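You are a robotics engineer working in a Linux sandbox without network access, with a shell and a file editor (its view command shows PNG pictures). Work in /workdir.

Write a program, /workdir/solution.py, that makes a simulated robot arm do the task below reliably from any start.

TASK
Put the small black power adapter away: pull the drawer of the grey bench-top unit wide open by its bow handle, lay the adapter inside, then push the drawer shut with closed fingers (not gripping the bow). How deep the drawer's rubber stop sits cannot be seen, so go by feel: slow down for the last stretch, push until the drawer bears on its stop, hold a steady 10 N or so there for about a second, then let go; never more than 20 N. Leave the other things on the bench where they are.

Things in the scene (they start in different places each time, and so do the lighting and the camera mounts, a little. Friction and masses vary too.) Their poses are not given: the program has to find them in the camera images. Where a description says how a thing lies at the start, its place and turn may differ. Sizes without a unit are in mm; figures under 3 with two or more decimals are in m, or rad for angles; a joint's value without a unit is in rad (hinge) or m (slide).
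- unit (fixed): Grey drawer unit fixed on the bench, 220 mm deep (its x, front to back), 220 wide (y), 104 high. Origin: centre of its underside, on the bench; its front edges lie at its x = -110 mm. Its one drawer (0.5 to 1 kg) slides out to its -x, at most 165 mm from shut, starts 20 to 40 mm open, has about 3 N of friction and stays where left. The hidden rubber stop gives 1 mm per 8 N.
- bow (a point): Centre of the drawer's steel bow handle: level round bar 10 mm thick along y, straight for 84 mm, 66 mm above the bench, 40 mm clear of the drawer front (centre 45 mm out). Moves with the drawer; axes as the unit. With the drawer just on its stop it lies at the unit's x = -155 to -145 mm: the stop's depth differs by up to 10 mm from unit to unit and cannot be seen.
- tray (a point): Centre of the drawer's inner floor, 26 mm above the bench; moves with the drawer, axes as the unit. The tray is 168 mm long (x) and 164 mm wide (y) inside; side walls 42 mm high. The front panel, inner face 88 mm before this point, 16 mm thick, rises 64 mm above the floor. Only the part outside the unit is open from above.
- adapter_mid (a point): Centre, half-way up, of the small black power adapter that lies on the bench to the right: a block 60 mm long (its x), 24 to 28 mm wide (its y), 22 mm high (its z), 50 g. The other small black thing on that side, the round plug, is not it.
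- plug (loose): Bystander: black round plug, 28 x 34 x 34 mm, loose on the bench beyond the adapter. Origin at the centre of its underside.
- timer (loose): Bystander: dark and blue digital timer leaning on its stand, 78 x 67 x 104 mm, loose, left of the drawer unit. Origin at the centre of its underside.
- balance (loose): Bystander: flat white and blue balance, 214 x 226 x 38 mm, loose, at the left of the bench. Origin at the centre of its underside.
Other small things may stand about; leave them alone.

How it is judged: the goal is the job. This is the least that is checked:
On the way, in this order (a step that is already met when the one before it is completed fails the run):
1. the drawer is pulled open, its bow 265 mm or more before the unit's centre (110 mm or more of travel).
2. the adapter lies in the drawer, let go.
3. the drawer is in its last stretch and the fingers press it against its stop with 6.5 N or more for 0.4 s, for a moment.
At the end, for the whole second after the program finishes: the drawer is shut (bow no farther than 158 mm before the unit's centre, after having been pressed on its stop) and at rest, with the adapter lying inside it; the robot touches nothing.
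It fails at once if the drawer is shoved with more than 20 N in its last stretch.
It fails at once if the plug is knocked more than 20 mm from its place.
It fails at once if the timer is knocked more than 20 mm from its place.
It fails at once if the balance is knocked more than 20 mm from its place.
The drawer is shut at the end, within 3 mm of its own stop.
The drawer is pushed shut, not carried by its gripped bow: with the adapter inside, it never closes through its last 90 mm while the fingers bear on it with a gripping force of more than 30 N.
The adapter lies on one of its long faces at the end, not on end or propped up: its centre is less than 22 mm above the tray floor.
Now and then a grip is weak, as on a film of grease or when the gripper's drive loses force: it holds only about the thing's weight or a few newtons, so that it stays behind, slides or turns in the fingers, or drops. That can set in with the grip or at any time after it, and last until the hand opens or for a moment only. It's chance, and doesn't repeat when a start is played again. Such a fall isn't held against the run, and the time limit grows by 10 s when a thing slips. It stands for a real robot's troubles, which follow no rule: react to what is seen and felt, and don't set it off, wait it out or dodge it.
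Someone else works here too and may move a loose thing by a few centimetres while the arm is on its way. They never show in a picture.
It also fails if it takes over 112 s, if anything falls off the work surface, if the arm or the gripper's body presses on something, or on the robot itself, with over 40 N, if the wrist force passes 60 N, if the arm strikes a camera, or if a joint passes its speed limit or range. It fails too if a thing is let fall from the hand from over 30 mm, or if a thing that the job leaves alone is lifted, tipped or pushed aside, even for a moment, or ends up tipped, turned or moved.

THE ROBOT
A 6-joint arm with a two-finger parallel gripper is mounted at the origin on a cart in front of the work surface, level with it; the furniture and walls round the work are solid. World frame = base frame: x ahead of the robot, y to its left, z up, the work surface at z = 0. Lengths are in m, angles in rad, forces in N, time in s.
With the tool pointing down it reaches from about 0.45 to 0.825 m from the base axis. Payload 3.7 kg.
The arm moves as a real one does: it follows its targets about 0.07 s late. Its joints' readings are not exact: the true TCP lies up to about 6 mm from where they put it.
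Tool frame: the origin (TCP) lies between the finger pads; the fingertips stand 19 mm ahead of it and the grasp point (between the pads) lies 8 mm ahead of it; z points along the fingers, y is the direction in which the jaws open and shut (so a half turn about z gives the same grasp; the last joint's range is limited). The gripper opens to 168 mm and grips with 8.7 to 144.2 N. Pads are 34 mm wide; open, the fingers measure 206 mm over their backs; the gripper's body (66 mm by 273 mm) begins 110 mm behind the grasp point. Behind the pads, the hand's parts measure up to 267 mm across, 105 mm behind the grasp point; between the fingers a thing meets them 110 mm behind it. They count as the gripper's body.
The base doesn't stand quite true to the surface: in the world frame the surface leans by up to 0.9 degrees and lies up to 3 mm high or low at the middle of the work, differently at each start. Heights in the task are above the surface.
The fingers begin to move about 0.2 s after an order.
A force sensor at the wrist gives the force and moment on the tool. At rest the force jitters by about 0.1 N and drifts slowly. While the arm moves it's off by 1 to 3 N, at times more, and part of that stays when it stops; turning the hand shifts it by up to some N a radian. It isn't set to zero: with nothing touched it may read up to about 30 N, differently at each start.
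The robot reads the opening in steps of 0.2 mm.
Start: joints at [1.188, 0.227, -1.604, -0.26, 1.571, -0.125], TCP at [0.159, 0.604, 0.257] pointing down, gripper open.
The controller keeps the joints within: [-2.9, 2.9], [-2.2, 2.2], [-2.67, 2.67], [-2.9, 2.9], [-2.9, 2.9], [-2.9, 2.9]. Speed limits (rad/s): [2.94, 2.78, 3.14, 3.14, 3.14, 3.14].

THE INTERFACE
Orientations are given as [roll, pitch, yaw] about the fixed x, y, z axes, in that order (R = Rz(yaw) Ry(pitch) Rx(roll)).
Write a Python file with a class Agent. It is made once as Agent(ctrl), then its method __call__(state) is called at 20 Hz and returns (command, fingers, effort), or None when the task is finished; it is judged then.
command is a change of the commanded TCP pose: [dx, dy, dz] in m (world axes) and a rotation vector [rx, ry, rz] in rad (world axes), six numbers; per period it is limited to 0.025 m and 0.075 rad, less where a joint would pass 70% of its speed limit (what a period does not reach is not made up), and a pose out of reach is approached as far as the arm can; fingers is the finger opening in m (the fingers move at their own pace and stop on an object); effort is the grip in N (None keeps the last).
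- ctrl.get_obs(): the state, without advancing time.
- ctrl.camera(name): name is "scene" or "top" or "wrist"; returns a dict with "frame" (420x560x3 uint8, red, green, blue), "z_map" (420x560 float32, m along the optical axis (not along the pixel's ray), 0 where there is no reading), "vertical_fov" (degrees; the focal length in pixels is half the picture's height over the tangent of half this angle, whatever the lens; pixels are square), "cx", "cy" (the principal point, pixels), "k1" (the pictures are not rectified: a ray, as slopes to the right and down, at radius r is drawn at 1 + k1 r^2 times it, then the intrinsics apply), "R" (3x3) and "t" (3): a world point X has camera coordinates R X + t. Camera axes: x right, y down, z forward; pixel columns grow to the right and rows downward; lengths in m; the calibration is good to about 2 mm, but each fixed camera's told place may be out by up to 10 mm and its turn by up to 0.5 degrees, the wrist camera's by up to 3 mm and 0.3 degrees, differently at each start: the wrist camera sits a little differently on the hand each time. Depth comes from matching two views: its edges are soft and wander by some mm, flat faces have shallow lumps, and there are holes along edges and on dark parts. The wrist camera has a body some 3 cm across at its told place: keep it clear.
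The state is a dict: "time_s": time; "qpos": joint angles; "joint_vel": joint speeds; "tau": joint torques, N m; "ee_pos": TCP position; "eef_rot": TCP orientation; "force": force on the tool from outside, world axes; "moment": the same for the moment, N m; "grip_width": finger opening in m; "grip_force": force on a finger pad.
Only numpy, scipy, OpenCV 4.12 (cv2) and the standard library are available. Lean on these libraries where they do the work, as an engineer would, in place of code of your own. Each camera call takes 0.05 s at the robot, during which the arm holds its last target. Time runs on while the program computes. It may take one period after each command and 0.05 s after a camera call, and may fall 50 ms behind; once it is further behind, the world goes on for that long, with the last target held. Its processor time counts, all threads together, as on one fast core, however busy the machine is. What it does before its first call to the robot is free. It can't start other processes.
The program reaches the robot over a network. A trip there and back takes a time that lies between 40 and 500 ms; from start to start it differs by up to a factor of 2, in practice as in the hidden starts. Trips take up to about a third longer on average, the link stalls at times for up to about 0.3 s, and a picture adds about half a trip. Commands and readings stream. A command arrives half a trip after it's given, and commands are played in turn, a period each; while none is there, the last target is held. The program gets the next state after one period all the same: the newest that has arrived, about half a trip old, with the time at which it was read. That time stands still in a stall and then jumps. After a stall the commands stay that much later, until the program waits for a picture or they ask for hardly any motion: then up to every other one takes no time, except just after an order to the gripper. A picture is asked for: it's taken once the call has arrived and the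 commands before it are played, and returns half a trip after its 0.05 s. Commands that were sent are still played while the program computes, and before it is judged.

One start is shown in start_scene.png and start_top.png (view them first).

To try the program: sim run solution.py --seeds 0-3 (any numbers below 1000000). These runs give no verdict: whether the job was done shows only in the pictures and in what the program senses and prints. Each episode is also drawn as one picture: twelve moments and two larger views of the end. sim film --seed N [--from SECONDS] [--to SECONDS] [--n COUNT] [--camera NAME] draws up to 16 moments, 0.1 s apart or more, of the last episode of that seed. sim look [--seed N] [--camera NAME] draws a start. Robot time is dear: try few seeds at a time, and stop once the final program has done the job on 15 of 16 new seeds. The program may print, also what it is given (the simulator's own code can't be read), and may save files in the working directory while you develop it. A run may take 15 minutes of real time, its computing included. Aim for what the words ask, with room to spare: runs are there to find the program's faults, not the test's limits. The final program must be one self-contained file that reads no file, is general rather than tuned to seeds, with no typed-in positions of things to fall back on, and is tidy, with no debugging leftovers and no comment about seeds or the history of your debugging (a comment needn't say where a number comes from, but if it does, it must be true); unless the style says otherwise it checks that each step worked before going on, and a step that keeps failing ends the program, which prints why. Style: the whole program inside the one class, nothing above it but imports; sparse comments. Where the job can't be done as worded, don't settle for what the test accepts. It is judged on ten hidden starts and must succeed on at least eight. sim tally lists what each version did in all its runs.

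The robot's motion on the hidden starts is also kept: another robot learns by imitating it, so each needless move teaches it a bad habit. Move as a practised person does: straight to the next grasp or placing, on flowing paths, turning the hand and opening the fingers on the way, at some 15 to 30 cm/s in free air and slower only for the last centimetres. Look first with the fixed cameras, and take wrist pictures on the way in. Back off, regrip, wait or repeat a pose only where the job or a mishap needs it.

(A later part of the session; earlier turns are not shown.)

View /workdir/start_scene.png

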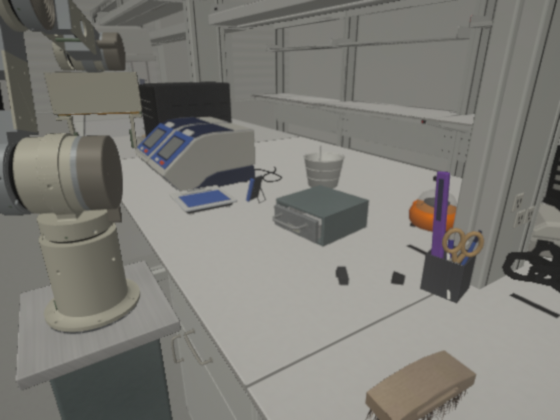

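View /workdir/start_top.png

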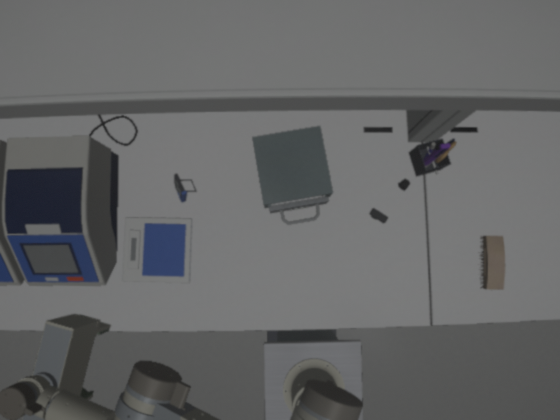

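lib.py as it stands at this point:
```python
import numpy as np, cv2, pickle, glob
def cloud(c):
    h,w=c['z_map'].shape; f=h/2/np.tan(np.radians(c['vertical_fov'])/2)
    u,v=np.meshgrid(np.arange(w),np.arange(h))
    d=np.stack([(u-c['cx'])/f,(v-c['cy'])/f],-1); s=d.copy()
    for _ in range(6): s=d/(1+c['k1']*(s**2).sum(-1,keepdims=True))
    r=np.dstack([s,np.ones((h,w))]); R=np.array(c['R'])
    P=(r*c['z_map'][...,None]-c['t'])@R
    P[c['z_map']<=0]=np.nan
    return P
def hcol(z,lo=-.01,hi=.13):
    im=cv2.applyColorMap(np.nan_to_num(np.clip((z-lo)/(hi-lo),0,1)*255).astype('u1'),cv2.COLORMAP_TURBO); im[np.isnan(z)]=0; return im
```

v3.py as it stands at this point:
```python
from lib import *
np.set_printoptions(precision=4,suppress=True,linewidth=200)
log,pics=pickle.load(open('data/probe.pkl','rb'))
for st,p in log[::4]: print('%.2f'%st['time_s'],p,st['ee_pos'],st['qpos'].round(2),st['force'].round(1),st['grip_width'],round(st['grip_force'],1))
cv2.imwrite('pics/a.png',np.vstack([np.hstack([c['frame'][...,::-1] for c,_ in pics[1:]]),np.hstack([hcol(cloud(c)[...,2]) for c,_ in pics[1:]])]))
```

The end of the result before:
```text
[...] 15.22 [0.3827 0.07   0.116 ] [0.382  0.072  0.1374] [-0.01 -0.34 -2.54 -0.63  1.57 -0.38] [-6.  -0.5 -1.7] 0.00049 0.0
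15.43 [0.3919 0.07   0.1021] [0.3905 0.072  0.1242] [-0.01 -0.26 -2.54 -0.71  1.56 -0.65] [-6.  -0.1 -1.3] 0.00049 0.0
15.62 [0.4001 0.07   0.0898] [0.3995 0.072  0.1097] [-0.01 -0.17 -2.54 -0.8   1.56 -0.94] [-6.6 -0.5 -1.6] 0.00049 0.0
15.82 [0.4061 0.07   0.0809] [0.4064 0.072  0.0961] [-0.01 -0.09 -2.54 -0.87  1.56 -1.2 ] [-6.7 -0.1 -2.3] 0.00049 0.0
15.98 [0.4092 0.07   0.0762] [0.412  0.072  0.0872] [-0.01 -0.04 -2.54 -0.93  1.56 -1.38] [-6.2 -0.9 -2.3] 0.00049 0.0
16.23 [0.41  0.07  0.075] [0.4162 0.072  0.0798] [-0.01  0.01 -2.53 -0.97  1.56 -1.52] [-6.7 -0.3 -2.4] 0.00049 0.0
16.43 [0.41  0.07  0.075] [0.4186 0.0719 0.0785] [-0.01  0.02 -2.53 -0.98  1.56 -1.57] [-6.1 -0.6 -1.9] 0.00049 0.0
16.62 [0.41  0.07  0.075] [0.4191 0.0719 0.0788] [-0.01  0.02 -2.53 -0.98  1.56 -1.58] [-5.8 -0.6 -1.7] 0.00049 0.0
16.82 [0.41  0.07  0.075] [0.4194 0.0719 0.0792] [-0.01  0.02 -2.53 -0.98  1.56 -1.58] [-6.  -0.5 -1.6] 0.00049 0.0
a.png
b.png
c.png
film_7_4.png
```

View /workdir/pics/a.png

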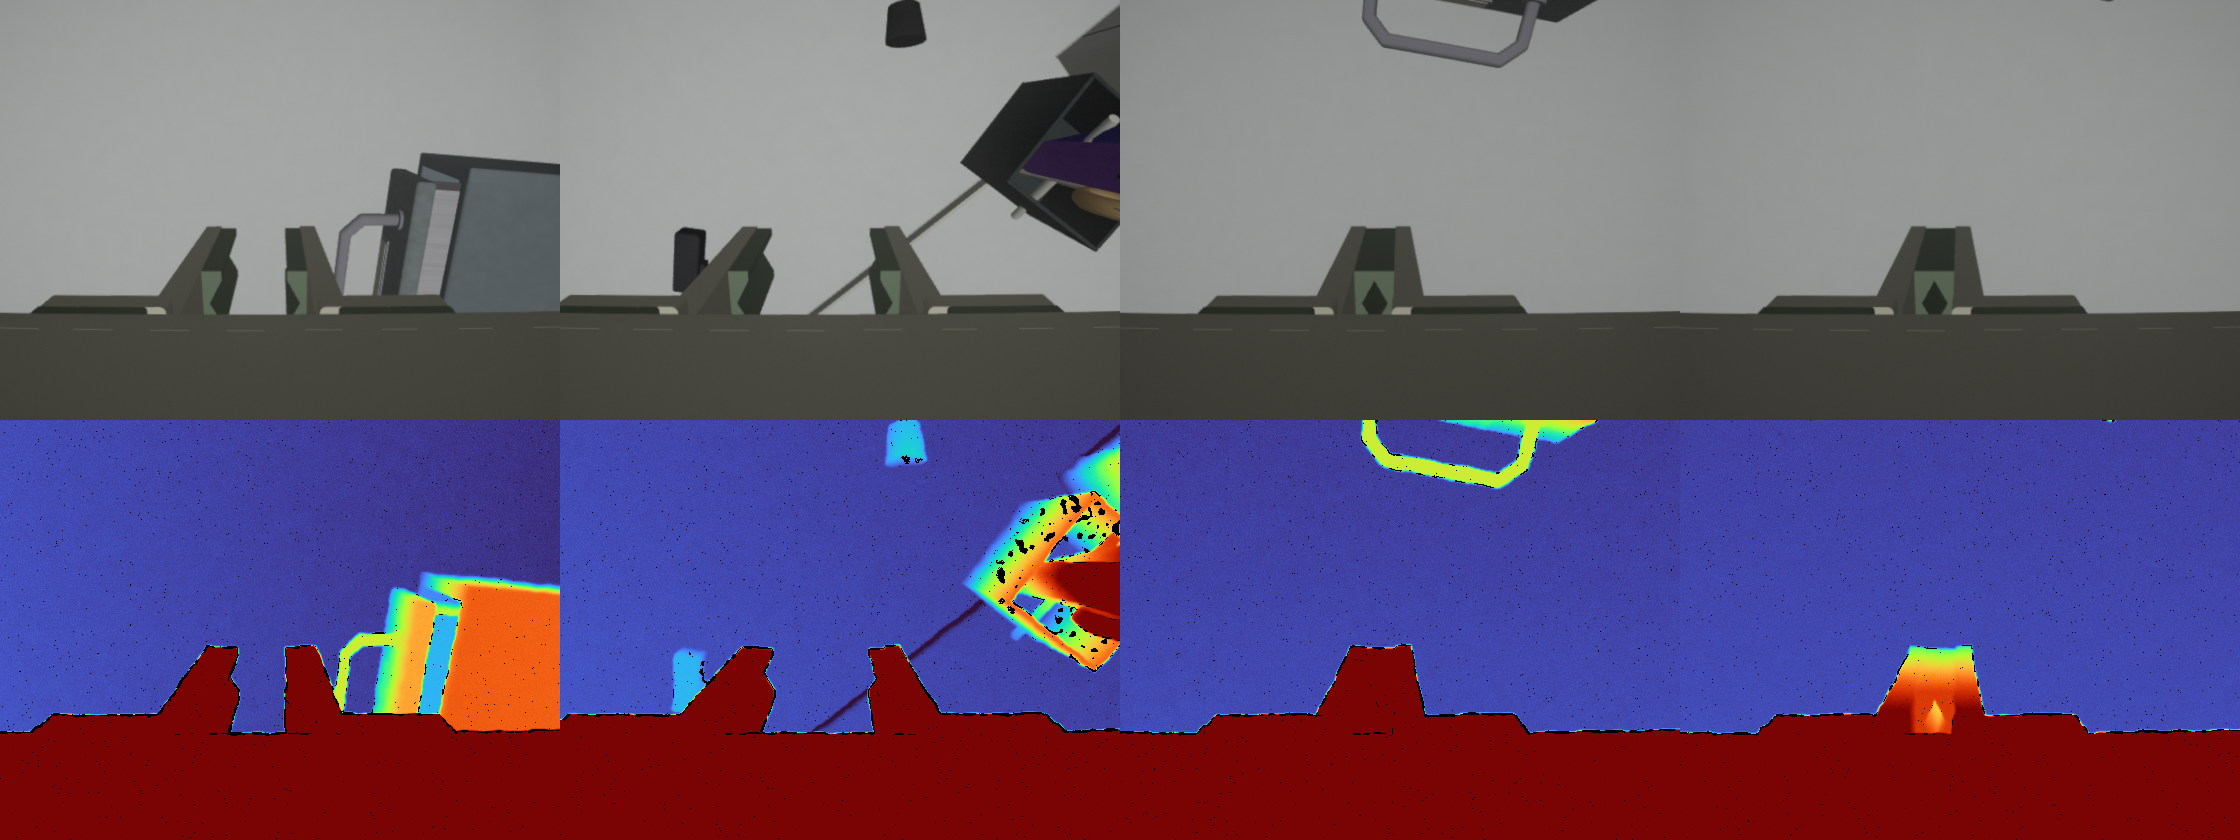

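```bash
cd /workdir; cat > solution.py <<'E'
from collections import deque
from itertools import product
from types import SimpleNamespace

import cv2
import numpy as np
from scipy.ndimage import convolve1d
from scipy.optimize import least_squares
from scipy.spatial.transform import Rotation


class Agent:
    """Opens the drawer, lays the adapter in it and pushes it shut by feel.

    A pose is [x, y, z, yaw, pitch] of the TCP; at pitch 0 the fingers point down.
    The steps are generators that yield one command per period.
    """

    DT = 0.05
    SPEED, TURN_RATE = 0.27, 1.1
    MIN_REACH, WRIST_LENGTH = 0.405, 0.33
    TIP, PAD_HALF, FINGER = 0.019, 0.017, 0.019
    UNIT_HALF, UNIT_TOP = 0.110, 0.104
    BOW_Z, BOW_RADIUS, BOW_TO_TRAY = 0.066, 0.005, 0.061
    BOW_OPEN, BOW_OPEN_ENOUGH, BOW_FIRST_STOP = -0.298, -0.283, -0.155
    TRAY_Z, TRAY_HALF = 0.026, 0.082
    TRAVEL_Z = 0.14
    PRESS, DRAWER_FRICTION, STOP_STIFFNESS = 10.5, 3.0, 8000.0

    def __init__(self, ctrl):
        self.ctrl = ctrl
        self.rays = {}
        self.forces = deque(maxlen=4)
        self.widths = deque(maxlen=3)
        self.state = self.pose = self.fingers = None
        self.unit = self.bow = self.tall = None
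        self.effort = 20.0
        self.script = self.job()

    def __call__(self, state):
        self.sense(state)
        try:
            return next(self.script, None)
        except RuntimeError as why:
            print(f"Stopped: {why}")
            return None

    # ---- the job

    def job(self):
        self.pose = self.measured_pose()
        self.fingers = self.state["grip_width"]
        adapter = self.survey()
        yield from self.open_drawer(adapter)
        yield from self.stow(adapter)
        yield from self.shut_drawer()
        print("Done: the adapter is in the drawer and the drawer is shut.")

    def survey(self):
        for name in ("top", "scene", "top"):
            view = self.look(name)
            self.unit = self.find_unit(view)
            if self.unit is None:
                continue
            self.bow = self.find_bow(view)
            adapter = None if self.bow is None else self.find_adapter(view)
            if adapter is not None:
                tall = view.points[view.solid & (view.height > 0.045) & (view.height < 0.5)]
                self.tall = self.thin(tall[tall[:, 0] > 0.35])
                return adapter
        raise RuntimeError("the fixed cameras do not show the unit, its bow and the adapter")

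    def open_drawer(self, adapter):
        across = np.pi / 2
        self.fingers = 0.031
        yield from self.move((self.at_unit(self.bow, self.TRAVEL_Z + 0.015, across), self.SPEED),
                             blend=0.7)
        rough = self.unit.origin
        self.measure_drawer()
        shift = self.unit.origin - rough
        self.tall += shift
        adapter.base += shift

        for _ in range(4):
            z = self.BOW_Z + 0.004
            reached = yield from self.move((self.at_unit(self.bow, z + 0.05, across), 0.15),
                                           (self.at_unit(self.bow, z, across), 0.08),
                                           stop=self.bump(12), grip=0.0)
            if reached and (yield from self.gripped(0.006, 0.015)):
                jammed = self.bump(30)
                yield from self.move((self.at_unit(self.BOW_OPEN, z, across), 0.14),
                                     stop=lambda: jammed() or not self.holds(0.006, 0.03))
                if self.holds(0.006, 0.015):
                    self.bow = self.to_unit(self.pose[:3])[0]
            yield from self.release(0.020)
            if self.bow < self.BOW_OPEN_ENOUGH:
                return
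            print("The drawer did not come all the way; looking at the bow again.")
            yield from self.move((self.raised(self.pose), 0.15))
            self.fingers = 0.031
            self.measure_drawer()
            if self.bow < self.BOW_OPEN_ENOUGH:
                return
            yield from self.wait(lambda: self.holds(0.0, 0.036), 1.5)
        raise RuntimeError("the drawer would not come open")

    def measure_drawer(self):
        for _ in range(3):
            view = self.look("wrist")
            unit = self.find_unit(view, self.unit)
            if unit is not None:
                self.unit = unit
                bow = self.find_bow(view)
                if bow is not None:
                    self.bow = bow
                    return
        raise RuntimeError("the wrist camera does not show the unit and its bow")

    def stow(self, adapter):
        for _ in range(5):
            grasp = yield from self.pick(adapter)
            if grasp is not None:
                yield from self.place(grasp)
            adapter = yield from self.locate_adapter()
            if adapter.stowed:
                return
            print("The adapter is not lying in the drawer; picking it up again.")
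        raise RuntimeError("the adapter could not be laid in the drawer")

    def pick(self, adapter):
        obstacles = self.obstacles(adapter)
        grasp = self.plan_grasp(adapter, obstacles)
        for _ in range(3):
            yield from self.approach(grasp, obstacles)
            view = self.look("wrist")
            adapter = self.find_adapter(view, near=adapter.base)
            if adapter is None:
                return None
            obstacles = self.obstacles(adapter, view)
            grasp = self.plan_grasp(adapter, obstacles)
            if adapter.whole and np.abs(grasp.pose - self.pose)[3:].max() < 0.8:
                break
        if grasp.room < -0.012:
            raise RuntimeError("there is no room for the hand round the adapter")
        self.fingers, self.effort = grasp.opening, 25.0
        reached = yield from self.move((grasp.above, 0.15), (grasp.pose, 0.07),
                                       stop=self.bump(10), grip=0.0)
        if reached and (yield from self.gripped(grasp.span - 0.010, grasp.span + 0.010)):
            return grasp
        self.fingers = grasp.opening
        yield from self.wait(lambda: self.state["grip_width"] > grasp.opening - 0.008, 1.5)
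        yield from self.move((grasp.above, 0.15), (grasp.view, 0.15))
        return None

    def approach(self, grasp, obstacles):
        start, goal = self.pose, grasp.view
        routes = [[goal]] if np.linalg.norm((goal - start)[:2]) < 0.12 else []
        for share, inward in product((0.7, 1.0), (0.0, 0.04, 0.08)):
            via = self.raised(np.r_[(start + share * (goal - start))[:3], goal[3:]], inward)
            routes.append([self.raised(start), via, goal])
        route, _ = self.first_clear(routes, lambda r: self.room(
            r if len(r) > 1 else [start, goal], grasp.opening, obstacles))

        def open_when_clear():
            if len(route) == 1 or self.pose[2] > route[0][2] - 0.02:
                self.fingers = grasp.opening

        yield from self.move(*[(pose, self.SPEED) for pose in route], each=open_when_clear)

    def place(self, grasp):
        middle = (self.bow + self.BOW_TO_TRAY - self.UNIT_HALF) / 2
        goal = self.at_unit(middle, self.TRAY_Z + grasp.release_height, pitch=grasp.release_pitch)
        over = self.raised(goal)
        routes = []
        for share, inward in product((0.15, 0.0), (0.0, 0.04, 0.08)):
            via = self.raised(grasp.pose + share * (goal - grasp.pose), inward)
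            routes.append([grasp.above, via, over])
        route, _ = self.first_clear(routes, lambda r: self.room(r, grasp.opening, grasp.obstacles))

        def lost():
            return self.state["grip_width"] < 0.015

        near = goal + [0, 0, 0.012, 0, 0]
        touched = self.bump(9)
        yield from self.move((route[0], 0.15), (route[1], self.SPEED), (over, self.SPEED),
                             (near, 0.16), (goal, 0.03),
                             stop=lambda: lost() or (
                                 np.linalg.norm((self.pose - goal)[:3]) < 0.05 and touched()))
        if lost():
            print("The adapter slipped from the fingers.")
        yield from self.release(0.06 if lost() else 0.028)

    def locate_adapter(self):
        """Looks from where the hand is, and only moves it if the adapter is hidden."""
        for attempt in range(3):
            for name in ("wrist", "top", "scene"):
                near = self.pose[:3] if name == "wrist" else None
                adapter = self.find_adapter(self.look(name), near)
                if adapter is not None:
                    return adapter
            up = self.raised(self.pose) + [0, 0, 0.06, 0, 0]
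            aside = self.at_unit(self.bow, self.TRAVEL_Z + 0.06, y=0.15 * attempt)
            if attempt < 2:
                yield from self.move((up, self.SPEED), (aside, self.SPEED))
        raise RuntimeError("the adapter is nowhere to be seen")

    def shut_drawer(self):
        rest = np.array(self.state["force"])
        reach, z = self.PAD_HALF + self.BOW_RADIUS, self.BOW_Z + 0.004
        before = self.bow - reach - 0.014
        # Close to the base the wrist leans outward, to keep the elbow off its limit.
        lack = self.MIN_REACH - np.linalg.norm(self.at_unit(before, z)[:2])
        lean = max(lack, 0.0) / self.WRIST_LENGTH

        def at(x, height=z):
            return self.at_unit(x, height, pitch=lean)

        def push():
            return (rest - self.state["force"]) @ self.unit.axes[:, 0]

        def close_when_clear():
            if self.to_unit(self.pose[:3])[2] > 0.075:
                self.fingers, self.effort = 0.0, 12.0

        slow = self.BOW_FIRST_STOP - reach - 0.005
        legs = [(self.raised(self.pose), 0.2), (at(before, self.TRAVEL_Z - 0.01), 0.25),
                (at(before), 0.15), (at(self.bow - reach + 0.004), 0.05)]
        for _ in range(3):
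            if self.bow - reach < slow - 0.02:
                legs.append((at(slow - 0.012), 0.14))
            free = yield from self.move(*legs, (at(slow), 0.025), each=close_when_clear,
                                        stop=lambda: abs(push()) > 14, run_on=True)
            pressed = free and (yield from self.press(push))
            x = self.to_unit(self.state["ee_pos"])[0]
            yield from self.move((at(x - 0.015), 0.06), (at(x - 0.025, 0.125), 0.15))
            unit = self.unit
            self.measure_drawer()
            self.unit = unit
            if pressed and self.bow > self.BOW_FIRST_STOP - 0.005:
                return
            print("The drawer is not on its stop; pushing again.")
            legs = [(at(self.bow - reach - 0.014), 0.1)]
        raise RuntimeError("the drawer would not shut")

    def press(self, push):
        """Creeps up to the stop and holds the pressing force on it for a second."""
        inward = self.unit.axes[:, 0]
        start = self.pose[:3].copy()
        held = 0.0
        for _ in range(int(14 / self.DT)):
            force = push()
            if force > 7.0:
                step = np.clip(0.1 * (self.PRESS - force) / self.STOP_STIFFNESS, -3e-4, 1e-4)
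            else:
                lead = (self.pose[:3] - self.state["ee_pos"]) @ inward
                step = 0.003 * self.DT if lead < 0.0025 else 0.0
            held = held + self.DT if abs(force - self.PRESS) < 1.5 else 0.0
            if held > 0.9:
                return True
            if (self.pose[:3] - start) @ inward > 0.03:
                break
            yield self.command(self.pose + np.r_[step * inward, 0, 0])
        return False

    # ---- motion and touch

    def sense(self, state):
        if self.state is None or state["time_s"] > self.state["time_s"]:
            self.forces.append(state["force"])
            self.widths.append(state["grip_width"])
        self.state = state

    def measured_pose(self):
        _, pitch, yaw = self.state["eef_rot"]
        return np.r_[self.state["ee_pos"], yaw, pitch]

    @staticmethod
    def attitude(pose):
        return Rotation.from_euler("xyz", [np.pi, pose[4], pose[3]])

    def command(self, pose):
        turn = (self.attitude(pose) * self.attitude(self.pose).inv()).as_rotvec()
        change = np.r_[pose[:3] - self.pose[:3], turn]
        self.pose = pose
        return change, self.fingers, self.effort

    def move(self, *legs, blend=0.45, stop=None, each=None, grip=None, run_on=False):
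        """Flows through (pose, speed) legs; returns False if stop() cut it short.

        grip is an opening ordered just before arrival, as the fingers are slow to start.
        """
        poses, times = [self.pose], [0.0]
        for pose, speed in legs:
            change = pose - poses[-1]
            times.append(times[-1] + max(np.linalg.norm(change[:3]) / speed,
                                         np.linalg.norm(change[3:]) / self.TURN_RATE, 1e-3))
            poses.append(pose)
        half = int(blend / self.DT / 2)
        ticks = np.arange(1 - half, np.ceil(times[-1] / self.DT) + half + 1) * self.DT
        path = np.column_stack([np.interp(ticks, times, column) for column in np.transpose(poses)])
        window = np.hanning(2 * half + 3)
        path = convolve1d(path, window / window.sum(), axis=0, mode="nearest")
        for i, pose in enumerate(path[:-2] if run_on else path):
            if stop is not None and stop():
                return False
            if each is not None:
                each()
            if grip is not None and i >= len(path) - 4:
                self.fingers = grip
            yield self.command(pose)
        return True

    def wait(self, done, timeout):
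        for _ in range(int(timeout / self.DT)):
            if done():
                return
            yield self.command(self.pose)

    def bump(self, limit):
        rest = np.mean(self.forces, axis=0)
        return lambda: np.linalg.norm(self.state["force"] - rest) > limit

    def holds(self, least, most):
        return least < self.state["grip_width"] < most

    def gripped(self, least, most):
        def closed():
            firm = self.state["grip_force"] > 0.5 * self.effort
            return self.state["grip_width"] < most and (firm or np.ptp(self.widths) < 4e-4)

        yield from self.wait(closed, 1.8)
        return self.holds(least, most)

    def release(self, extra):
        width = self.state["grip_width"]
        self.fingers = min(width + extra, 0.168)
        yield from self.wait(lambda: self.state["grip_width"] > self.fingers - 0.7 * extra, 1.5)

    # ---- geometry and planning

    def to_unit(self, points):
        return (points - self.unit.origin) @ self.unit.axes

    def at_unit(self, x, z, turn=0.0, pitch=0.0, y=0.0):
        return np.r_[self.unit.origin + self.unit.axes @ [x, y, z], self.unit.yaw + turn, pitch]

    def raised(self, pose, inward=0.0):
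        """The pose at travel height, drawn towards the base by up to `inward`."""
        radius = np.linalg.norm(pose[:2])
        inward = min(inward, max(radius - 0.47, 0.0))
        return np.r_[pose[:2] * (1 - inward / radius), self.unit.origin[2] + self.TRAVEL_Z, pose[3:]]

    @staticmethod
    def thin(points, cell=0.006):
        keys = np.round(points / cell).astype(np.int64) @ [1 << 40, 1 << 20, 1]
        return points[np.unique(keys, return_index=True)[1]].astype(float)

    def obstacles(self, adapter, view=None):
        panel, wall = self.bow + self.BOW_TO_TRAY, self.TRAY_HALF + 0.002
        edges = [([self.bow, -0.055, 0.071], [self.bow, 0.055, 0.071])]
        edges += [([x, -0.095, 0.09], [x, 0.095, 0.09]) for x in (panel - 0.016, panel)]
        edges += [([panel, y, 0.068], [-self.UNIT_HALF, y, 0.068]) for y in (-wall, wall)]
        drawer = np.vstack([np.linspace(a, b, 25) for a, b in edges])
        parts = [self.tall, drawer @ self.unit.axes.T + self.unit.origin]
        if view is not None:
            seen = view.points[view.solid & (view.height > 0.012) & ~adapter.pixels]
            local = self.to_unit(seen)
            floor = self.in_tray(local, 0.0) & (local[:, 2] < self.TRAY_Z + 0.012)
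            parts.append(self.thin(seen[~floor]))
        points = np.vstack(parts)
        close = np.linalg.norm(points[:, :2] - adapter.base[:2], axis=1) < 0.45
        return points[close & (points[:, 2] > adapter.base[2] + 0.01)]

    def in_tray(self, local, margin):
        x, y = local[..., 0], local[..., 1]
        return ((x > self.bow + self.BOW_TO_TRAY + margin) & (x < 0)
                & (np.abs(y) < self.TRAY_HALF - margin))

    def room(self, route, opening, obstacles):
        """Least gap, beyond a safety margin, between the hand on a route and the obstacles."""
        boxes = (([0, 0, -0.040], [0.018, opening / 2 + self.FINGER, 0.059], 0.013),  # fingers
                 ([0, 0, -0.170], [0.033, 0.137, 0.073], 0.025),                      # body
                 ([0.07, 0.01, -0.205], [0.038, 0.02, 0.025], 0.03),                  # camera
                 ([0, 0, -0.350], [0.06, 0.06, 0.11], 0.03))                          # wrist
        least = np.inf
        for a, b in zip(route, route[1:]):
            count = 2 + int(np.linalg.norm((b - a) * [1, 1, 1, 0.14, 0.2]) / 0.04)
            for pose in np.linspace(a, b, count):
                local = (obstacles - pose[:3]) @ self.attitude(pose).as_matrix()
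                local = local[(local[:, 2] < 0.04) & (np.abs(local[:, :2]) < 0.17).all(axis=1)]
                for centre, half, margin in boxes:
                    gaps = np.linalg.norm(np.maximum(np.abs(local - centre) - half, 0), axis=1)
                    least = min(least, gaps.min(initial=np.inf) - margin)
        return least

    @staticmethod
    def first_clear(options, room_of):
        """The first option with room to spare, or else the roomiest; and its room."""
        rooms = []
        for option in options:
            rooms.append(room_of(option))
            if rooms[-1] >= 0:
                break
        return options[int(np.argmax(rooms))], max(rooms)

    def plan_grasp(self, adapter, obstacles):
        """The least awkward grasp that leaves the hand room."""
        base = adapter.base
        around = obstacles[np.linalg.norm(obstacles[:, :2] - base[:2], axis=1) < 0.075, 2]
        clear_z = around.max(initial=base[2] + adapter.height) + self.TIP + 0.02
        clear_z = min(clear_z, base[2] + self.TRAVEL_Z)
        # An adapter on end is gripped leaning back and set down leaning forward, so that it lies.
        pitches = (-0.3,) if adapter.on_end else (0.0, -0.2, 0.2, -0.38, 0.38)
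        options = []
        for quarter, pitch, slack in product(range(-3, 4), pitches, (0.034, 0.018)):
            yaw = adapter.yaw + quarter * np.pi / 2
            ahead = np.array([np.cos(yaw), np.sin(yaw)])
            wrist = base[:2] + self.WRIST_LENGTH * np.sin(pitch) * ahead
            if (abs(yaw - np.arctan2(base[1], base[0])) > 2.5
                    or np.linalg.norm(wrist) < self.MIN_REACH - 0.01):
                continue
            lengthwise = quarter % 2 == 1 and not adapter.on_end
            span = 0.060 if lengthwise else 0.026
            height = max(adapter.height - 0.006, 0.025) + 0.015 * abs(pitch)
            pose = np.r_[base[:2] + 0.012 * pitch * ahead, base[2] + height, yaw, pitch]
            above = np.r_[pose[:2], clear_z, yaw, pitch]
            back = min(0.04, max(np.linalg.norm(wrist) - self.MIN_REACH, 0.0))
            options.append(SimpleNamespace(
                pose=pose, above=above, view=above + np.r_[-back * ahead, 0.03, 0, 0],
                span=span, opening=span + slack, obstacles=obstacles,
                release_height=0.048 if adapter.on_end else height,
                release_pitch=0.5 if adapter.on_end else pitch,
                cost=(abs(yaw - self.pose[3]) + 0.6 * abs(yaw - self.unit.yaw) + 2.5 * lengthwise
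                      + 3 * abs(pitch) + 4 * abs(pitch - self.pose[4]) - 20 * slack)))
        if not options:
            raise RuntimeError("the adapter is out of reach")
        options.sort(key=lambda option: option.cost)
        grasp, room = self.first_clear(
            options, lambda g: self.room([g.view, g.above, g.pose], g.opening, obstacles))
        grasp.room = room
        return grasp

    # ---- vision

    def look(self, name):
        """A picture as world points, with their heights above the fitted bench plane."""
        shot = self.ctrl.camera(name)
        self.sense(self.ctrl.get_obs())
        depth = np.array(shot["z_map"], np.float32)
        rows, cols = depth.shape
        focal = rows / 2 / np.tan(np.radians(shot["vertical_fov"]) / 2)
        if name not in self.rays:
            lens = np.array([[focal, 0, shot["cx"]], [0, focal, shot["cy"]], [0, 0, 1]])
            pixels = np.dstack(np.meshgrid(np.arange(cols), np.arange(rows))).astype(np.float32)
            slopes = cv2.undistortPoints(pixels.reshape(-1, 1, 2), lens,
                                         np.array([shot["k1"], 0, 0, 0]))
            self.rays[name] = np.dstack([slopes.reshape(rows, cols, 2), np.ones_like(depth)])
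        for size in (3, 7, 11):
            share = cv2.blur((depth > 0).astype(np.float32), (size, size))
            holes = (depth <= 0) & (share > 0.1)
            depth[holes] = cv2.blur(depth, (size, size))[holes] / share[holes]
        turn = np.asarray(shot["R"], np.float32)
        eye = -np.asarray(shot["t"], np.float32) @ turn
        points = (self.rays[name] * depth[..., None]) @ turn + eye
        valid = depth > 0
        if name == "wrist":
            valid &= ~self.grow(self.hand_pixels(points), 9)
        smooth = cv2.morphologyEx(depth, cv2.MORPH_GRADIENT, np.ones((3, 3))) < 0.05 * depth

        sample = points[::5, ::5][valid[::5, ::5]].astype(float)
        design = np.c_[sample[:, :2], np.ones(len(sample))]
        plane = np.zeros(3) if self.unit is None else self.unit.plane
        for band in (0.022, 0.01, 0.005, 0.004):
            bench = np.abs(sample[:, 2] - design @ plane) < band
            if bench.sum() > 500:
                plane = np.linalg.lstsq(design[bench], sample[bench, 2], rcond=None)[0]
        height = points @ np.float32([-plane[0], -plane[1], 1]) - np.float32(plane[2])
        grey = cv2.cvtColor(np.ascontiguousarray(shot["frame"]), cv2.COLOR_RGB2GRAY)
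        bench = valid & (np.abs(height) < 0.006)
        white = np.median(grey[bench] if bench.any() else grey)
        return SimpleNamespace(points=points, height=height, plane=plane, valid=valid, eye=eye,
                               solid=valid & smooth, dark=grey < 0.5 * white, pixel=depth / focal)

    @staticmethod
    def grow(mask, size):
        return cv2.dilate(mask.astype(np.uint8), np.ones((size, size), np.uint8)) > 0

    def hand_pixels(self, points):
        tool = Rotation.from_euler("xyz", self.state["eef_rot"]).as_matrix().astype(np.float32)
        x, y, z = np.moveaxis((points - np.float32(self.state["ee_pos"])) @ tool, -1, 0)
        outward = np.abs(y) - self.state["grip_width"] / 2
        fingers = (np.abs(x) < 0.026) & (z < 0.026) & (outward > -0.005) & (outward < 0.026)
        return fingers | ((np.abs(x) < 0.045) & (z < -0.07))

    @staticmethod
    def blobs(view, mask, least, most):
        """The mask's connected parts whose area, in square metres, is within the bounds."""
        mask = cv2.morphologyEx(mask.astype(np.uint8), cv2.MORPH_OPEN, np.ones((3, 3), np.uint8))
        _, labels = cv2.connectedComponents(mask, connectivity=4)
        areas = np.bincount(labels.ravel(), view.pixel.ravel() ** 2)
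        return [labels == i for i in np.argsort(-areas) if i and least < areas[i] < most]

    def cut_off(self, view, above):
        """Pixels beside the picture's border or beside something that may hide what is there."""
        hidden = ~view.valid | (view.height > above)
        hidden[[0, -1], :] = hidden[:, [0, -1]] = True
        return self.grow(hidden, 7)

    def find_unit(self, view, guess=None):
        """Fits a square of the unit's size to the outline of its lid."""
        level = view.valid & (np.abs(view.height - self.UNIT_TOP) < 0.007)
        cut = self.cut_off(view, self.UNIT_TOP + 0.02)
        for lid in self.blobs(view, level, 0.025 if guess is None else 0.002, 0.07):
            if guess is None:
                centre, _, angle = cv2.minAreaRect(view.points[lid][:, :2].copy())
                start = [*centre, np.radians((angle + 45) % 90 - 45)]
            else:
                start = [*guess.origin[:2], guess.yaw]
            outlines, _ = cv2.findContours(lid.astype(np.uint8), cv2.RETR_EXTERNAL,
                                           cv2.CHAIN_APPROX_NONE)
            u, v = max(outlines, key=len)[:, 0].T
            u, v = u[~cut[v, u]], v[~cut[v, u]]
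            if len(u) < 80:
                continue
            rim, half = view.points[v, u, :2], self.UNIT_HALF - view.pixel[v, u]

            def misfit(p):
                c, s = np.cos(p[2]), np.sin(p[2])
                return np.abs((rim - p[:2]) @ [[c, -s], [s, c]]).max(axis=1) - half

            fit = least_squares(misfit, start, loss="soft_l1", f_scale=0.002)
            fit = least_squares(misfit, fit.x, loss="cauchy", f_scale=0.002)
            if np.median(np.abs(fit.fun)) < 0.004:
                x, y, yaw = fit.x
                lean = Rotation.from_rotvec([view.plane[1], -view.plane[0], 0])
                return SimpleNamespace(origin=np.array([x, y, view.plane @ [x, y, 1]]), yaw=yaw,
                                       axes=(lean * Rotation.from_euler("z", yaw)).as_matrix(),
                                       plane=view.plane)
        return None

    def find_bow(self, view):
        """The bow's x in the unit's frame: the foremost thing at its height."""
        level = view.valid & (np.abs(view.height - self.BOW_Z) < 0.004 + 4 * view.pixel)
        x, y, _ = self.to_unit(view.points[level]).T
        x = x[(np.abs(y) < 0.04) & (x < -0.135) & (x > -0.335)]
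        if len(x) < 10:
            return None
        return float(np.median(x[x < np.percentile(x, 5) + 0.014]))

    def find_adapter(self, view, near=None):
        """The dark block most like the adapter; a partly hidden one counts if it is `near`."""
        where = view.valid & view.dark & (view.height > 0.01)
        local = self.to_unit(view.points[where])
        x, y, z = local[:, 0], np.abs(local[:, 1]), view.height[where]
        casing = np.maximum(np.abs(x), y) < self.UNIT_HALF + 0.006
        drawer = (x < 0) & (x > self.bow + 0.038) & (y < self.TRAY_HALF + 0.018)
        bow = (x < 0) & (x > self.bow - 0.012) & (y < 0.07) & (z > 0.035)
        tray = self.in_tray(local, 0.005) & ~(casing & (z > 0.065))
        support, rise = np.zeros((2, *where.shape), np.float32)
        support[where] = np.select([tray, casing, drawer | bow], [self.TRAY_Z, self.UNIT_TOP, 0.09])
        rise[where] = z - support[where]

        found = []
        for blob in self.blobs(view, rise > 0.01, 2.5e-4, 3.5e-3):
            height, floor = np.percentile(rise[blob], 85), np.median(support[blob])
            on_end = height > 0.052
            face = view.points[blob & (rise > (0.8 * height if on_end else 0.015))]
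            if len(face) < 12 or height > 0.07:
                continue
            centre, (length, width), angle = cv2.minAreaRect(face[:, :2].copy())
            if length < width:
                length, width, angle = width, length, angle + 90
            misfit = np.hypot(length - (0.026 if on_end else 0.059), width - 0.025)
            whole = not (blob & self.cut_off(view, floor + height + 0.025)).any()
            distance = 0.0 if near is None else np.linalg.norm(centre - near[:2])
            if misfit > 0.014 and (whole or near is None or distance > 0.07 or height > 0.03):
                continue
            base = np.array([*centre, view.plane @ [*centre, 1] + floor])
            found.append(SimpleNamespace(
                base=base, yaw=np.radians((angle + 90) % 180 - 90), height=height, on_end=on_end,
                whole=whole or misfit < 0.005, pixels=self.grow(blob, 15),
                stowed=np.isclose(floor, self.TRAY_Z) and height < 0.034,
                cost=misfit + 0.1 * distance))
        return min(found, key=lambda block: block.cost, default=None)
E
cat > wrap.txt <<'E'


import pickle, time
Base = Agent
class Agent(Base):
    def __init__(s, ctrl):
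        class C:
            def get_obs(_): return ctrl.get_obs()
            def camera(_, n):
                c = ctrl.camera(n); s.pics.append((n, c, ctrl.get_obs(), s.unit, s.bow)); return c
        s.log=[]; s.pics=[]; s.phase=''
        np.set_printoptions(precision=4, suppress=True, linewidth=200)
        super().__init__(C())
    def P(s,*a): print('%.2f'%s.state['time_s'],*a)
    def __call__(s, st):
        try: r = super().__call__(st)
        except Exception:
            import traceback; print(traceback.format_exc()); r=None
        g=s.script; names=[]
        while g is not None: names.append(g.__name__); g=g.gi_yieldfrom
        s.log.append((st, s.pose.copy(), '/'.join(names[1:]), s.fingers))
        if r is None:
            tag='%05d'%(int(abs(s.log[0][0]['force'][0])*1e6)%100000); print('log',tag)
            pr=[l for l in s.log if 'press' in l[2]]
            if pr:
                sh=[l for l in s.log if 'shut' in l[2]]; f=[(sh[0][0]['force']-l[0]['force'])@s.unit.axes[:,0] for l in pr]
                print('press: bow by touch %.4f peak %.1f last %.1f dur %.1f'%(s.to_unit(pr[-1][0]['ee_pos'])[0]+.022,max(f),np.mean(f[-15:]),len(pr)*.05),'min q3 %.2f'%min(l[0]['qpos'][2] for l in s.log))
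            pickle.dump((s.log,s.pics,s.unit),open('/workdir/data/run_%s.pkl'%tag,'wb'))
        return r
    def find_unit(s,v,g=None):
        u=super().find_unit(v,g); s.P('unit',u and (u.origin,round(float(np.degrees(u.yaw)),2))); return u
    def find_bow(s,v):
        b=super().find_bow(v); s.P('bow',b and round(b,4)); return b
    def find_adapter(s,v,near=None):
        a=super().find_adapter(v,near); s.P('adapter',a and '%s yaw %.0f h %.4f whole %d stowed %d cost %.4f'%(a.base,np.degrees(a.yaw),a.height,a.whole,a.stowed,a.cost)); return a
    def plan_grasp(s,a,o):
        g=super().plan_grasp(a,o); s.P('grasp',g.pose,'open %.3f room %.3f'%(g.opening,g.room)); return g
    def gripped(s,a,b):
        r=yield from super().gripped(a,b); s.P('gripped',r,'%.4f %.1f'%(s.state['grip_width'],s.state['grip_force'])); return r
E
cat > off.py <<'E'
from lib import *
import time
exec(open('solution.py').read()+open('wrap.txt').read())
for f in sorted(glob.glob('data/cap*')):
    d=pickle.load(open(f,'rb'))
    class C:
        def get_obs(s): return d['st']
        def camera(s,n): return d[n]
    a=Agent(C());a.sense(d['st']);a.pose=a.measured_pose();t=time.process_time();ad=a.survey();print('cpu',time.process_time()-t)
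    a.bow=-.298;a.pose=a.at_unit(a.bow,.07,1.57);t=time.process_time();a.plan_grasp(ad,a.obstacles(ad));print('cpu',time.process_time()-t)
    u=a.unit;v=a.look('scene');a.unit=a.find_unit(v) or u;a.bow=a.find_bow(v);a.find_adapter(v);a.unit=u;print()
log,pics=pickle.load(open('data/probe.pkl','rb'))
for i in range(3):
    d['wrist'],d['st']=pics[i];t=time.process_time();v=a.look('wrist')
    if i<2:a.unit=a.find_unit(v,a.unit);a.bow=a.find_bow(v)
    else:a.find_adapter(v,ad.base)
    print('cpu',time.process_time()-t,v.plane)
E
OMP_NUM_THREADS=1 OPENBLAS_NUM_THREADS=1 python3 off.py
```

```text
0.00 unit (array([0.7326, 0.0739, 0.0042]), 3.13)
0.00 bow -0.19
0.00 adapter [ 0.5095 -0.3572  0.0022] yaw 30 h 0.0246 whole 1 stowed 0 cost 0.0048
cpu 0.06504952599999997
0.00 grasp [ 0.5095 -0.3572  0.0272  0.5279  0.    ] open 0.060 room 0.078
cpu 0.0033080109999999996
0.00 unit None
0.00 bow -0.1848
0.00 adapter [ 0.5116 -0.3495 -0.0098] yaw 34 h 0.0214 whole 1 stowed 0 cost 0.0046

0.00 unit (array([ 0.7595,  0.0478, -0.0108]), 11.22)
0.00 bow -0.1837
0.00 adapter [ 0.4229  0.4681 -0.0033] yaw -69 h 0.0369 whole 1 stowed 0 cost 0.0057
cpu 0.06315723200000001
0.00 grasp [0.4229 0.4681 0.0276 1.9393 0.    ] open 0.060 room 0.023
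cpu 0.004460001999999963
0.00 unit None
0.00 bow -0.1785
0.00 adapter [ 0.5708 -0.2868 -0.0016] yaw 37 h 0.0213 whole 1 stowed 0 cost 0.0027

0.00 unit (array([ 0.7494, -0.0019,  0.0019]), -11.41)
0.00 bow -0.1796
0.00 adapter [ 0.5516 -0.3315 -0.0008] yaw 26 h 0.0232 whole 1 stowed 0 cost 0.0080
cpu 0.06424364400000004
0.00 grasp [ 0.5516 -0.3315  0.0242  0.4519  0.    ] open 0.060 room 0.040
cpu 0.0035510020000000253
0.00 unit None
0.00 bow -0.1791
0.00 adapter [ 0.5449 -0.3406  0.007 ] yaw 23 h 0.0221 whole 1 stowed 0 cost 0.0025

0.00 unit (array([0.7538, 0.1256, 0.0038]), -10.56)
0.00 bow -0.175
0.00 adapter [ 0.4528 -0.2125 -0.0022] yaw 64 h 0.0244 whole 1 stowed 0 cost 0.0018
cpu 0.05371106000000003
0.00 grasp [ 0.4528 -0.2125  0.0228  1.1234  0.    ] open 0.060 room inf
cpu 0.002982601000000029
0.00 unit None
0.00 bow -0.1837
0.00 adapter [ 0.4397 -0.2076 -0.0057] yaw 65 h 0.0209 whole 1 stowed 0 cost 0.0064

0.00 unit (array([ 0.7284,  0.073 , -0.0073]), -3.63)
0.00 bow -0.1744
0.00 adapter [ 0.6197 -0.3423 -0.0127] yaw 47 h 0.0229 whole 1 stowed 0 cost 0.0042
cpu 0.06088468199999997
0.00 grasp [ 0.6166 -0.3456  0.018   0.8241 -0.38  ] open 0.060 room 0.001
cpu 0.012122474999999966
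0.00 unit None
0.00 bow -0.1792
0.00 adapter [ 0.6182 -0.3452 -0.0063] yaw 47 h 0.0214 whole 1 stowed 0 cost 0.0033

0.00 unit (array([ 0.7877,  0.0034, -0.0075]), -11.7)
0.00 bow -0.1898
0.00 adapter [ 0.4295 -0.2639 -0.0032] yaw 45 h 0.0248 whole 1 stowed 0 cost 0.0056
cpu 0.06531612399999998
0.00 grasp [ 0.4295 -0.2639  0.0218  0.7834  0.    ] open 0.060 room inf
cpu 0.0029015709999999917
0.00 unit None
0.00 bow -0.1882
0.00 adapter [ 0.4313 -0.2723  0.0071] yaw 40 h 0.0216 whole 1 stowed 0 cost 0.0069

3.01 unit (array([ 0.7899, -0.0031, -0.0031]), -9.93)
3.01 bow -0.187
cpu 0.037195513999999985 [-0.0115 -0.0029  0.0059]
3.77 unit (array([ 0.7899, -0.003 , -0.0031]), -9.83)
3.77 bow -0.1868
cpu 0.01830756599999983 [-0.0115 -0.0028  0.0059]
6.72 adapter [ 0.4348 -0.2741  0.002 ] yaw 40 h 0.0226 whole 1 stowed 0 cost 0.0029
cpu 0.01798458699999994 [-0.0111 -0.0013  0.0064]
```

```bash
cd /workdir; cat > ed.py <<'E'
def ed(*pairs):
    s=open('solution.py').read()
    for a,b in zip(pairs[::2],pairs[1::2]):
        assert s.count(a)==1,(s.count(a),a); s=s.replace(a,b)
    open('solution.py','w').write(s)
E
python3 - <<'E'
from ed import ed
ed('''        points = (self.rays[name] * depth[..., None]) @ turn + eye
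''','''        rays = self.rays[name] @ turn
        points = rays * depth[..., None] + eye
''',
'''valid=valid, eye=eye,
                               solid=valid & smooth, dark=grey < 0.5 * white, pixel=depth / focal)''',
'''valid=valid, rays=rays,
                               solid=valid & smooth, grey=grey, white=white, pixel=depth / focal)''',
'view.valid & view.dark & (view','view.valid & (view.grey < 0.5 * view.white) & (view',
'0.025 if guess','0.012 if guess',
'''            fit = least_squares(misfit, fit.x, loss="cauchy", f_scale=0.002)
''','''            yaw = self.edge_yaw(view, *fit.x)
            fit = least_squares(lambda p: misfit(np.r_[p, yaw]), fit.x[:2], loss="cauchy",
                                f_scale=0.002)
''','x, y, yaw = fit.x','x, y = fit.x',
'''    def find_bow(''','''    @staticmethod
    def edge_yaw(view, x, y, yaw):
        """Sharpens the unit's yaw with the straight, level edges in the grey picture."""
        picture = cv2.convertScaleAbs(view.grey, alpha=230 / max(view.white, 1))
        lines = cv2.createLineSegmentDetector().detect(picture)[0]
        if lines is None:
            return yaw
        ends = lines.reshape(-1, 2, 2)
        rays = cv2.remap(view.rays, ends, None, cv2.INTER_LINEAR, borderMode=cv2.BORDER_REPLICATE)
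        level = rays[..., :2] / (rays @ [-view.plane[0], -view.plane[1], 1])[..., None]
        dx, dy = (level[:, 1] - level[:, 0]).T
        off = (np.arctan2(dy, dx) - yaw + np.pi / 4) % (np.pi / 2) - np.pi / 4
        length = np.linalg.norm(ends[:, 1] - ends[:, 0], axis=1)
        u, v = np.clip(ends.mean(axis=1), 0, np.subtract(picture.shape[::-1], 1)).astype(int).T
        good = ((np.abs(off) < 0.06) & (length > 25) & view.valid[v, u]
                & (np.linalg.norm(view.points[v, u, :2] - [x, y], axis=1) < 0.28))
        if not good.any():
            return yaw
        return yaw + np.median(np.repeat(off[good], length[good].astype(int)))

    def find_bow(''',
'''            if len(face) < 12 or height > 0.07:
                continue
''','''            pixels = self.grow(blob, 15)
            around = view.height[pixels & ~self.grow(blob, 9) & view.valid]
            stands_free = np.sum(np.abs(around - floor) < 0.008) > 0.4 * len(around)
            if len(face) < 12 or height > 0.07 or not stands_free:
                continue
''','pixels=self.grow(blob, 15),','pixels=pixels,',
'cost=misfit + 0.1 * distance))','cost=misfit + 0.5 * abs(height - 0.023) + 0.1 * distance))')
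E
OMP_NUM_THREADS=1 OPENBLAS_NUM_THREADS=1 python3 off.py | grep -v grasp
```

```text
0.00 unit (array([0.7282, 0.0742, 0.0042]), 0.12)
0.00 bow -0.1846
0.00 adapter [ 0.5095 -0.3572  0.0022] yaw 30 h 0.0246 whole 1 stowed 0 cost 0.0056
cpu 0.08557639099999992
cpu 0.003606101000000028
0.00 unit (array([ 0.727 ,  0.0846, -0.0063]), 2.08)
0.00 bow -0.1815
0.00 adapter [ 0.5116 -0.3495 -0.0098] yaw 34 h 0.0214 whole 1 stowed 0 cost 0.0054

0.00 unit (array([ 0.759 ,  0.0472, -0.0108]), 10.2)
0.00 bow -0.1831
0.00 adapter [ 0.5598 -0.2723 -0.0097] yaw 32 h 0.0233 whole 1 stowed 0 cost 0.0068
cpu 0.09754232600000001
cpu 0.0041173719999999525
0.00 unit (array([ 0.7637,  0.0328, -0.0028]), 11.25)
0.00 bow -0.1794
0.00 adapter [ 0.5708 -0.2868 -0.0016] yaw 37 h 0.0213 whole 1 stowed 0 cost 0.0036

0.00 unit (array([ 0.7494, -0.002 ,  0.0019]), -11.52)
0.00 bow -0.1797
0.00 adapter [ 0.5516 -0.3315 -0.0008] yaw 26 h 0.0232 whole 1 stowed 0 cost 0.0080
cpu 0.0799132090000001
cpu 0.0038561019999999724
0.00 unit (array([ 0.7341, -0.0125,  0.0107]), -11.52)
0.00 bow -0.1673
0.00 adapter [ 0.5449 -0.3406  0.007 ] yaw 23 h 0.0221 whole 1 stowed 0 cost 0.0030

0.00 unit (array([0.7538, 0.1255, 0.0038]), -9.48)
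0.00 bow -0.1751
0.00 adapter [ 0.4528 -0.2125 -0.0022] yaw 64 h 0.0244 whole 1 stowed 0 cost 0.0024
cpu 0.07691188999999987
cpu 0.0031787009999999505
0.00 unit (array([0.7364, 0.1301, 0.0014]), -9.33)
0.00 bow -0.1664
0.00 adapter [ 0.4397 -0.2076 -0.0057] yaw 65 h 0.0209 whole 1 stowed 0 cost 0.0074

0.00 unit (array([ 0.728 ,  0.074 , -0.0072]), -5.32)
0.00 bow -0.174
0.00 adapter [ 0.6197 -0.3423 -0.0127] yaw 47 h 0.0229 whole 1 stowed 0 cost 0.0042
cpu 0.08324084200000015
cpu 0.012022245000000042
0.00 unit (array([ 0.7175,  0.0702, -0.0031]), -4.68)
0.00 bow -0.1693
0.00 adapter [ 0.6182 -0.3452 -0.0063] yaw 47 h 0.0214 whole 1 stowed 0 cost 0.0041

0.00 unit (array([ 0.7864,  0.001 , -0.0074]), -10.0)
0.00 bow -0.1889
0.00 adapter [ 0.4295 -0.2639 -0.0032] yaw 45 h 0.0248 whole 1 stowed 0 cost 0.0066
cpu 0.09430967400000001
cpu 0.0029995410000001055
0.00 unit (array([ 0.7808, -0.0023,  0.0009]), -9.22)
0.00 bow -0.1819
0.00 adapter [ 0.4313 -0.2723  0.0071] yaw 40 h 0.0216 whole 1 stowed 0 cost 0.0076

3.01 unit (array([ 0.7905, -0.0027, -0.0031]), -9.5)
3.01 bow -0.1873
cpu 0.04846640599999996 [-0.0115 -0.0029  0.0059]
3.77 unit (array([ 0.7903, -0.0027, -0.0031]), -9.51)
3.77 bow -0.187
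cpu 0.029376269999999982 [-0.0115 -0.0028  0.0059]
6.72 adapter [ 0.4348 -0.2741  0.002 ] yaw 40 h 0.0226 whole 1 stowed 0 cost 0.0031
cpu 0.020876737000000034 [-0.0111 -0.0013  0.0064]
```

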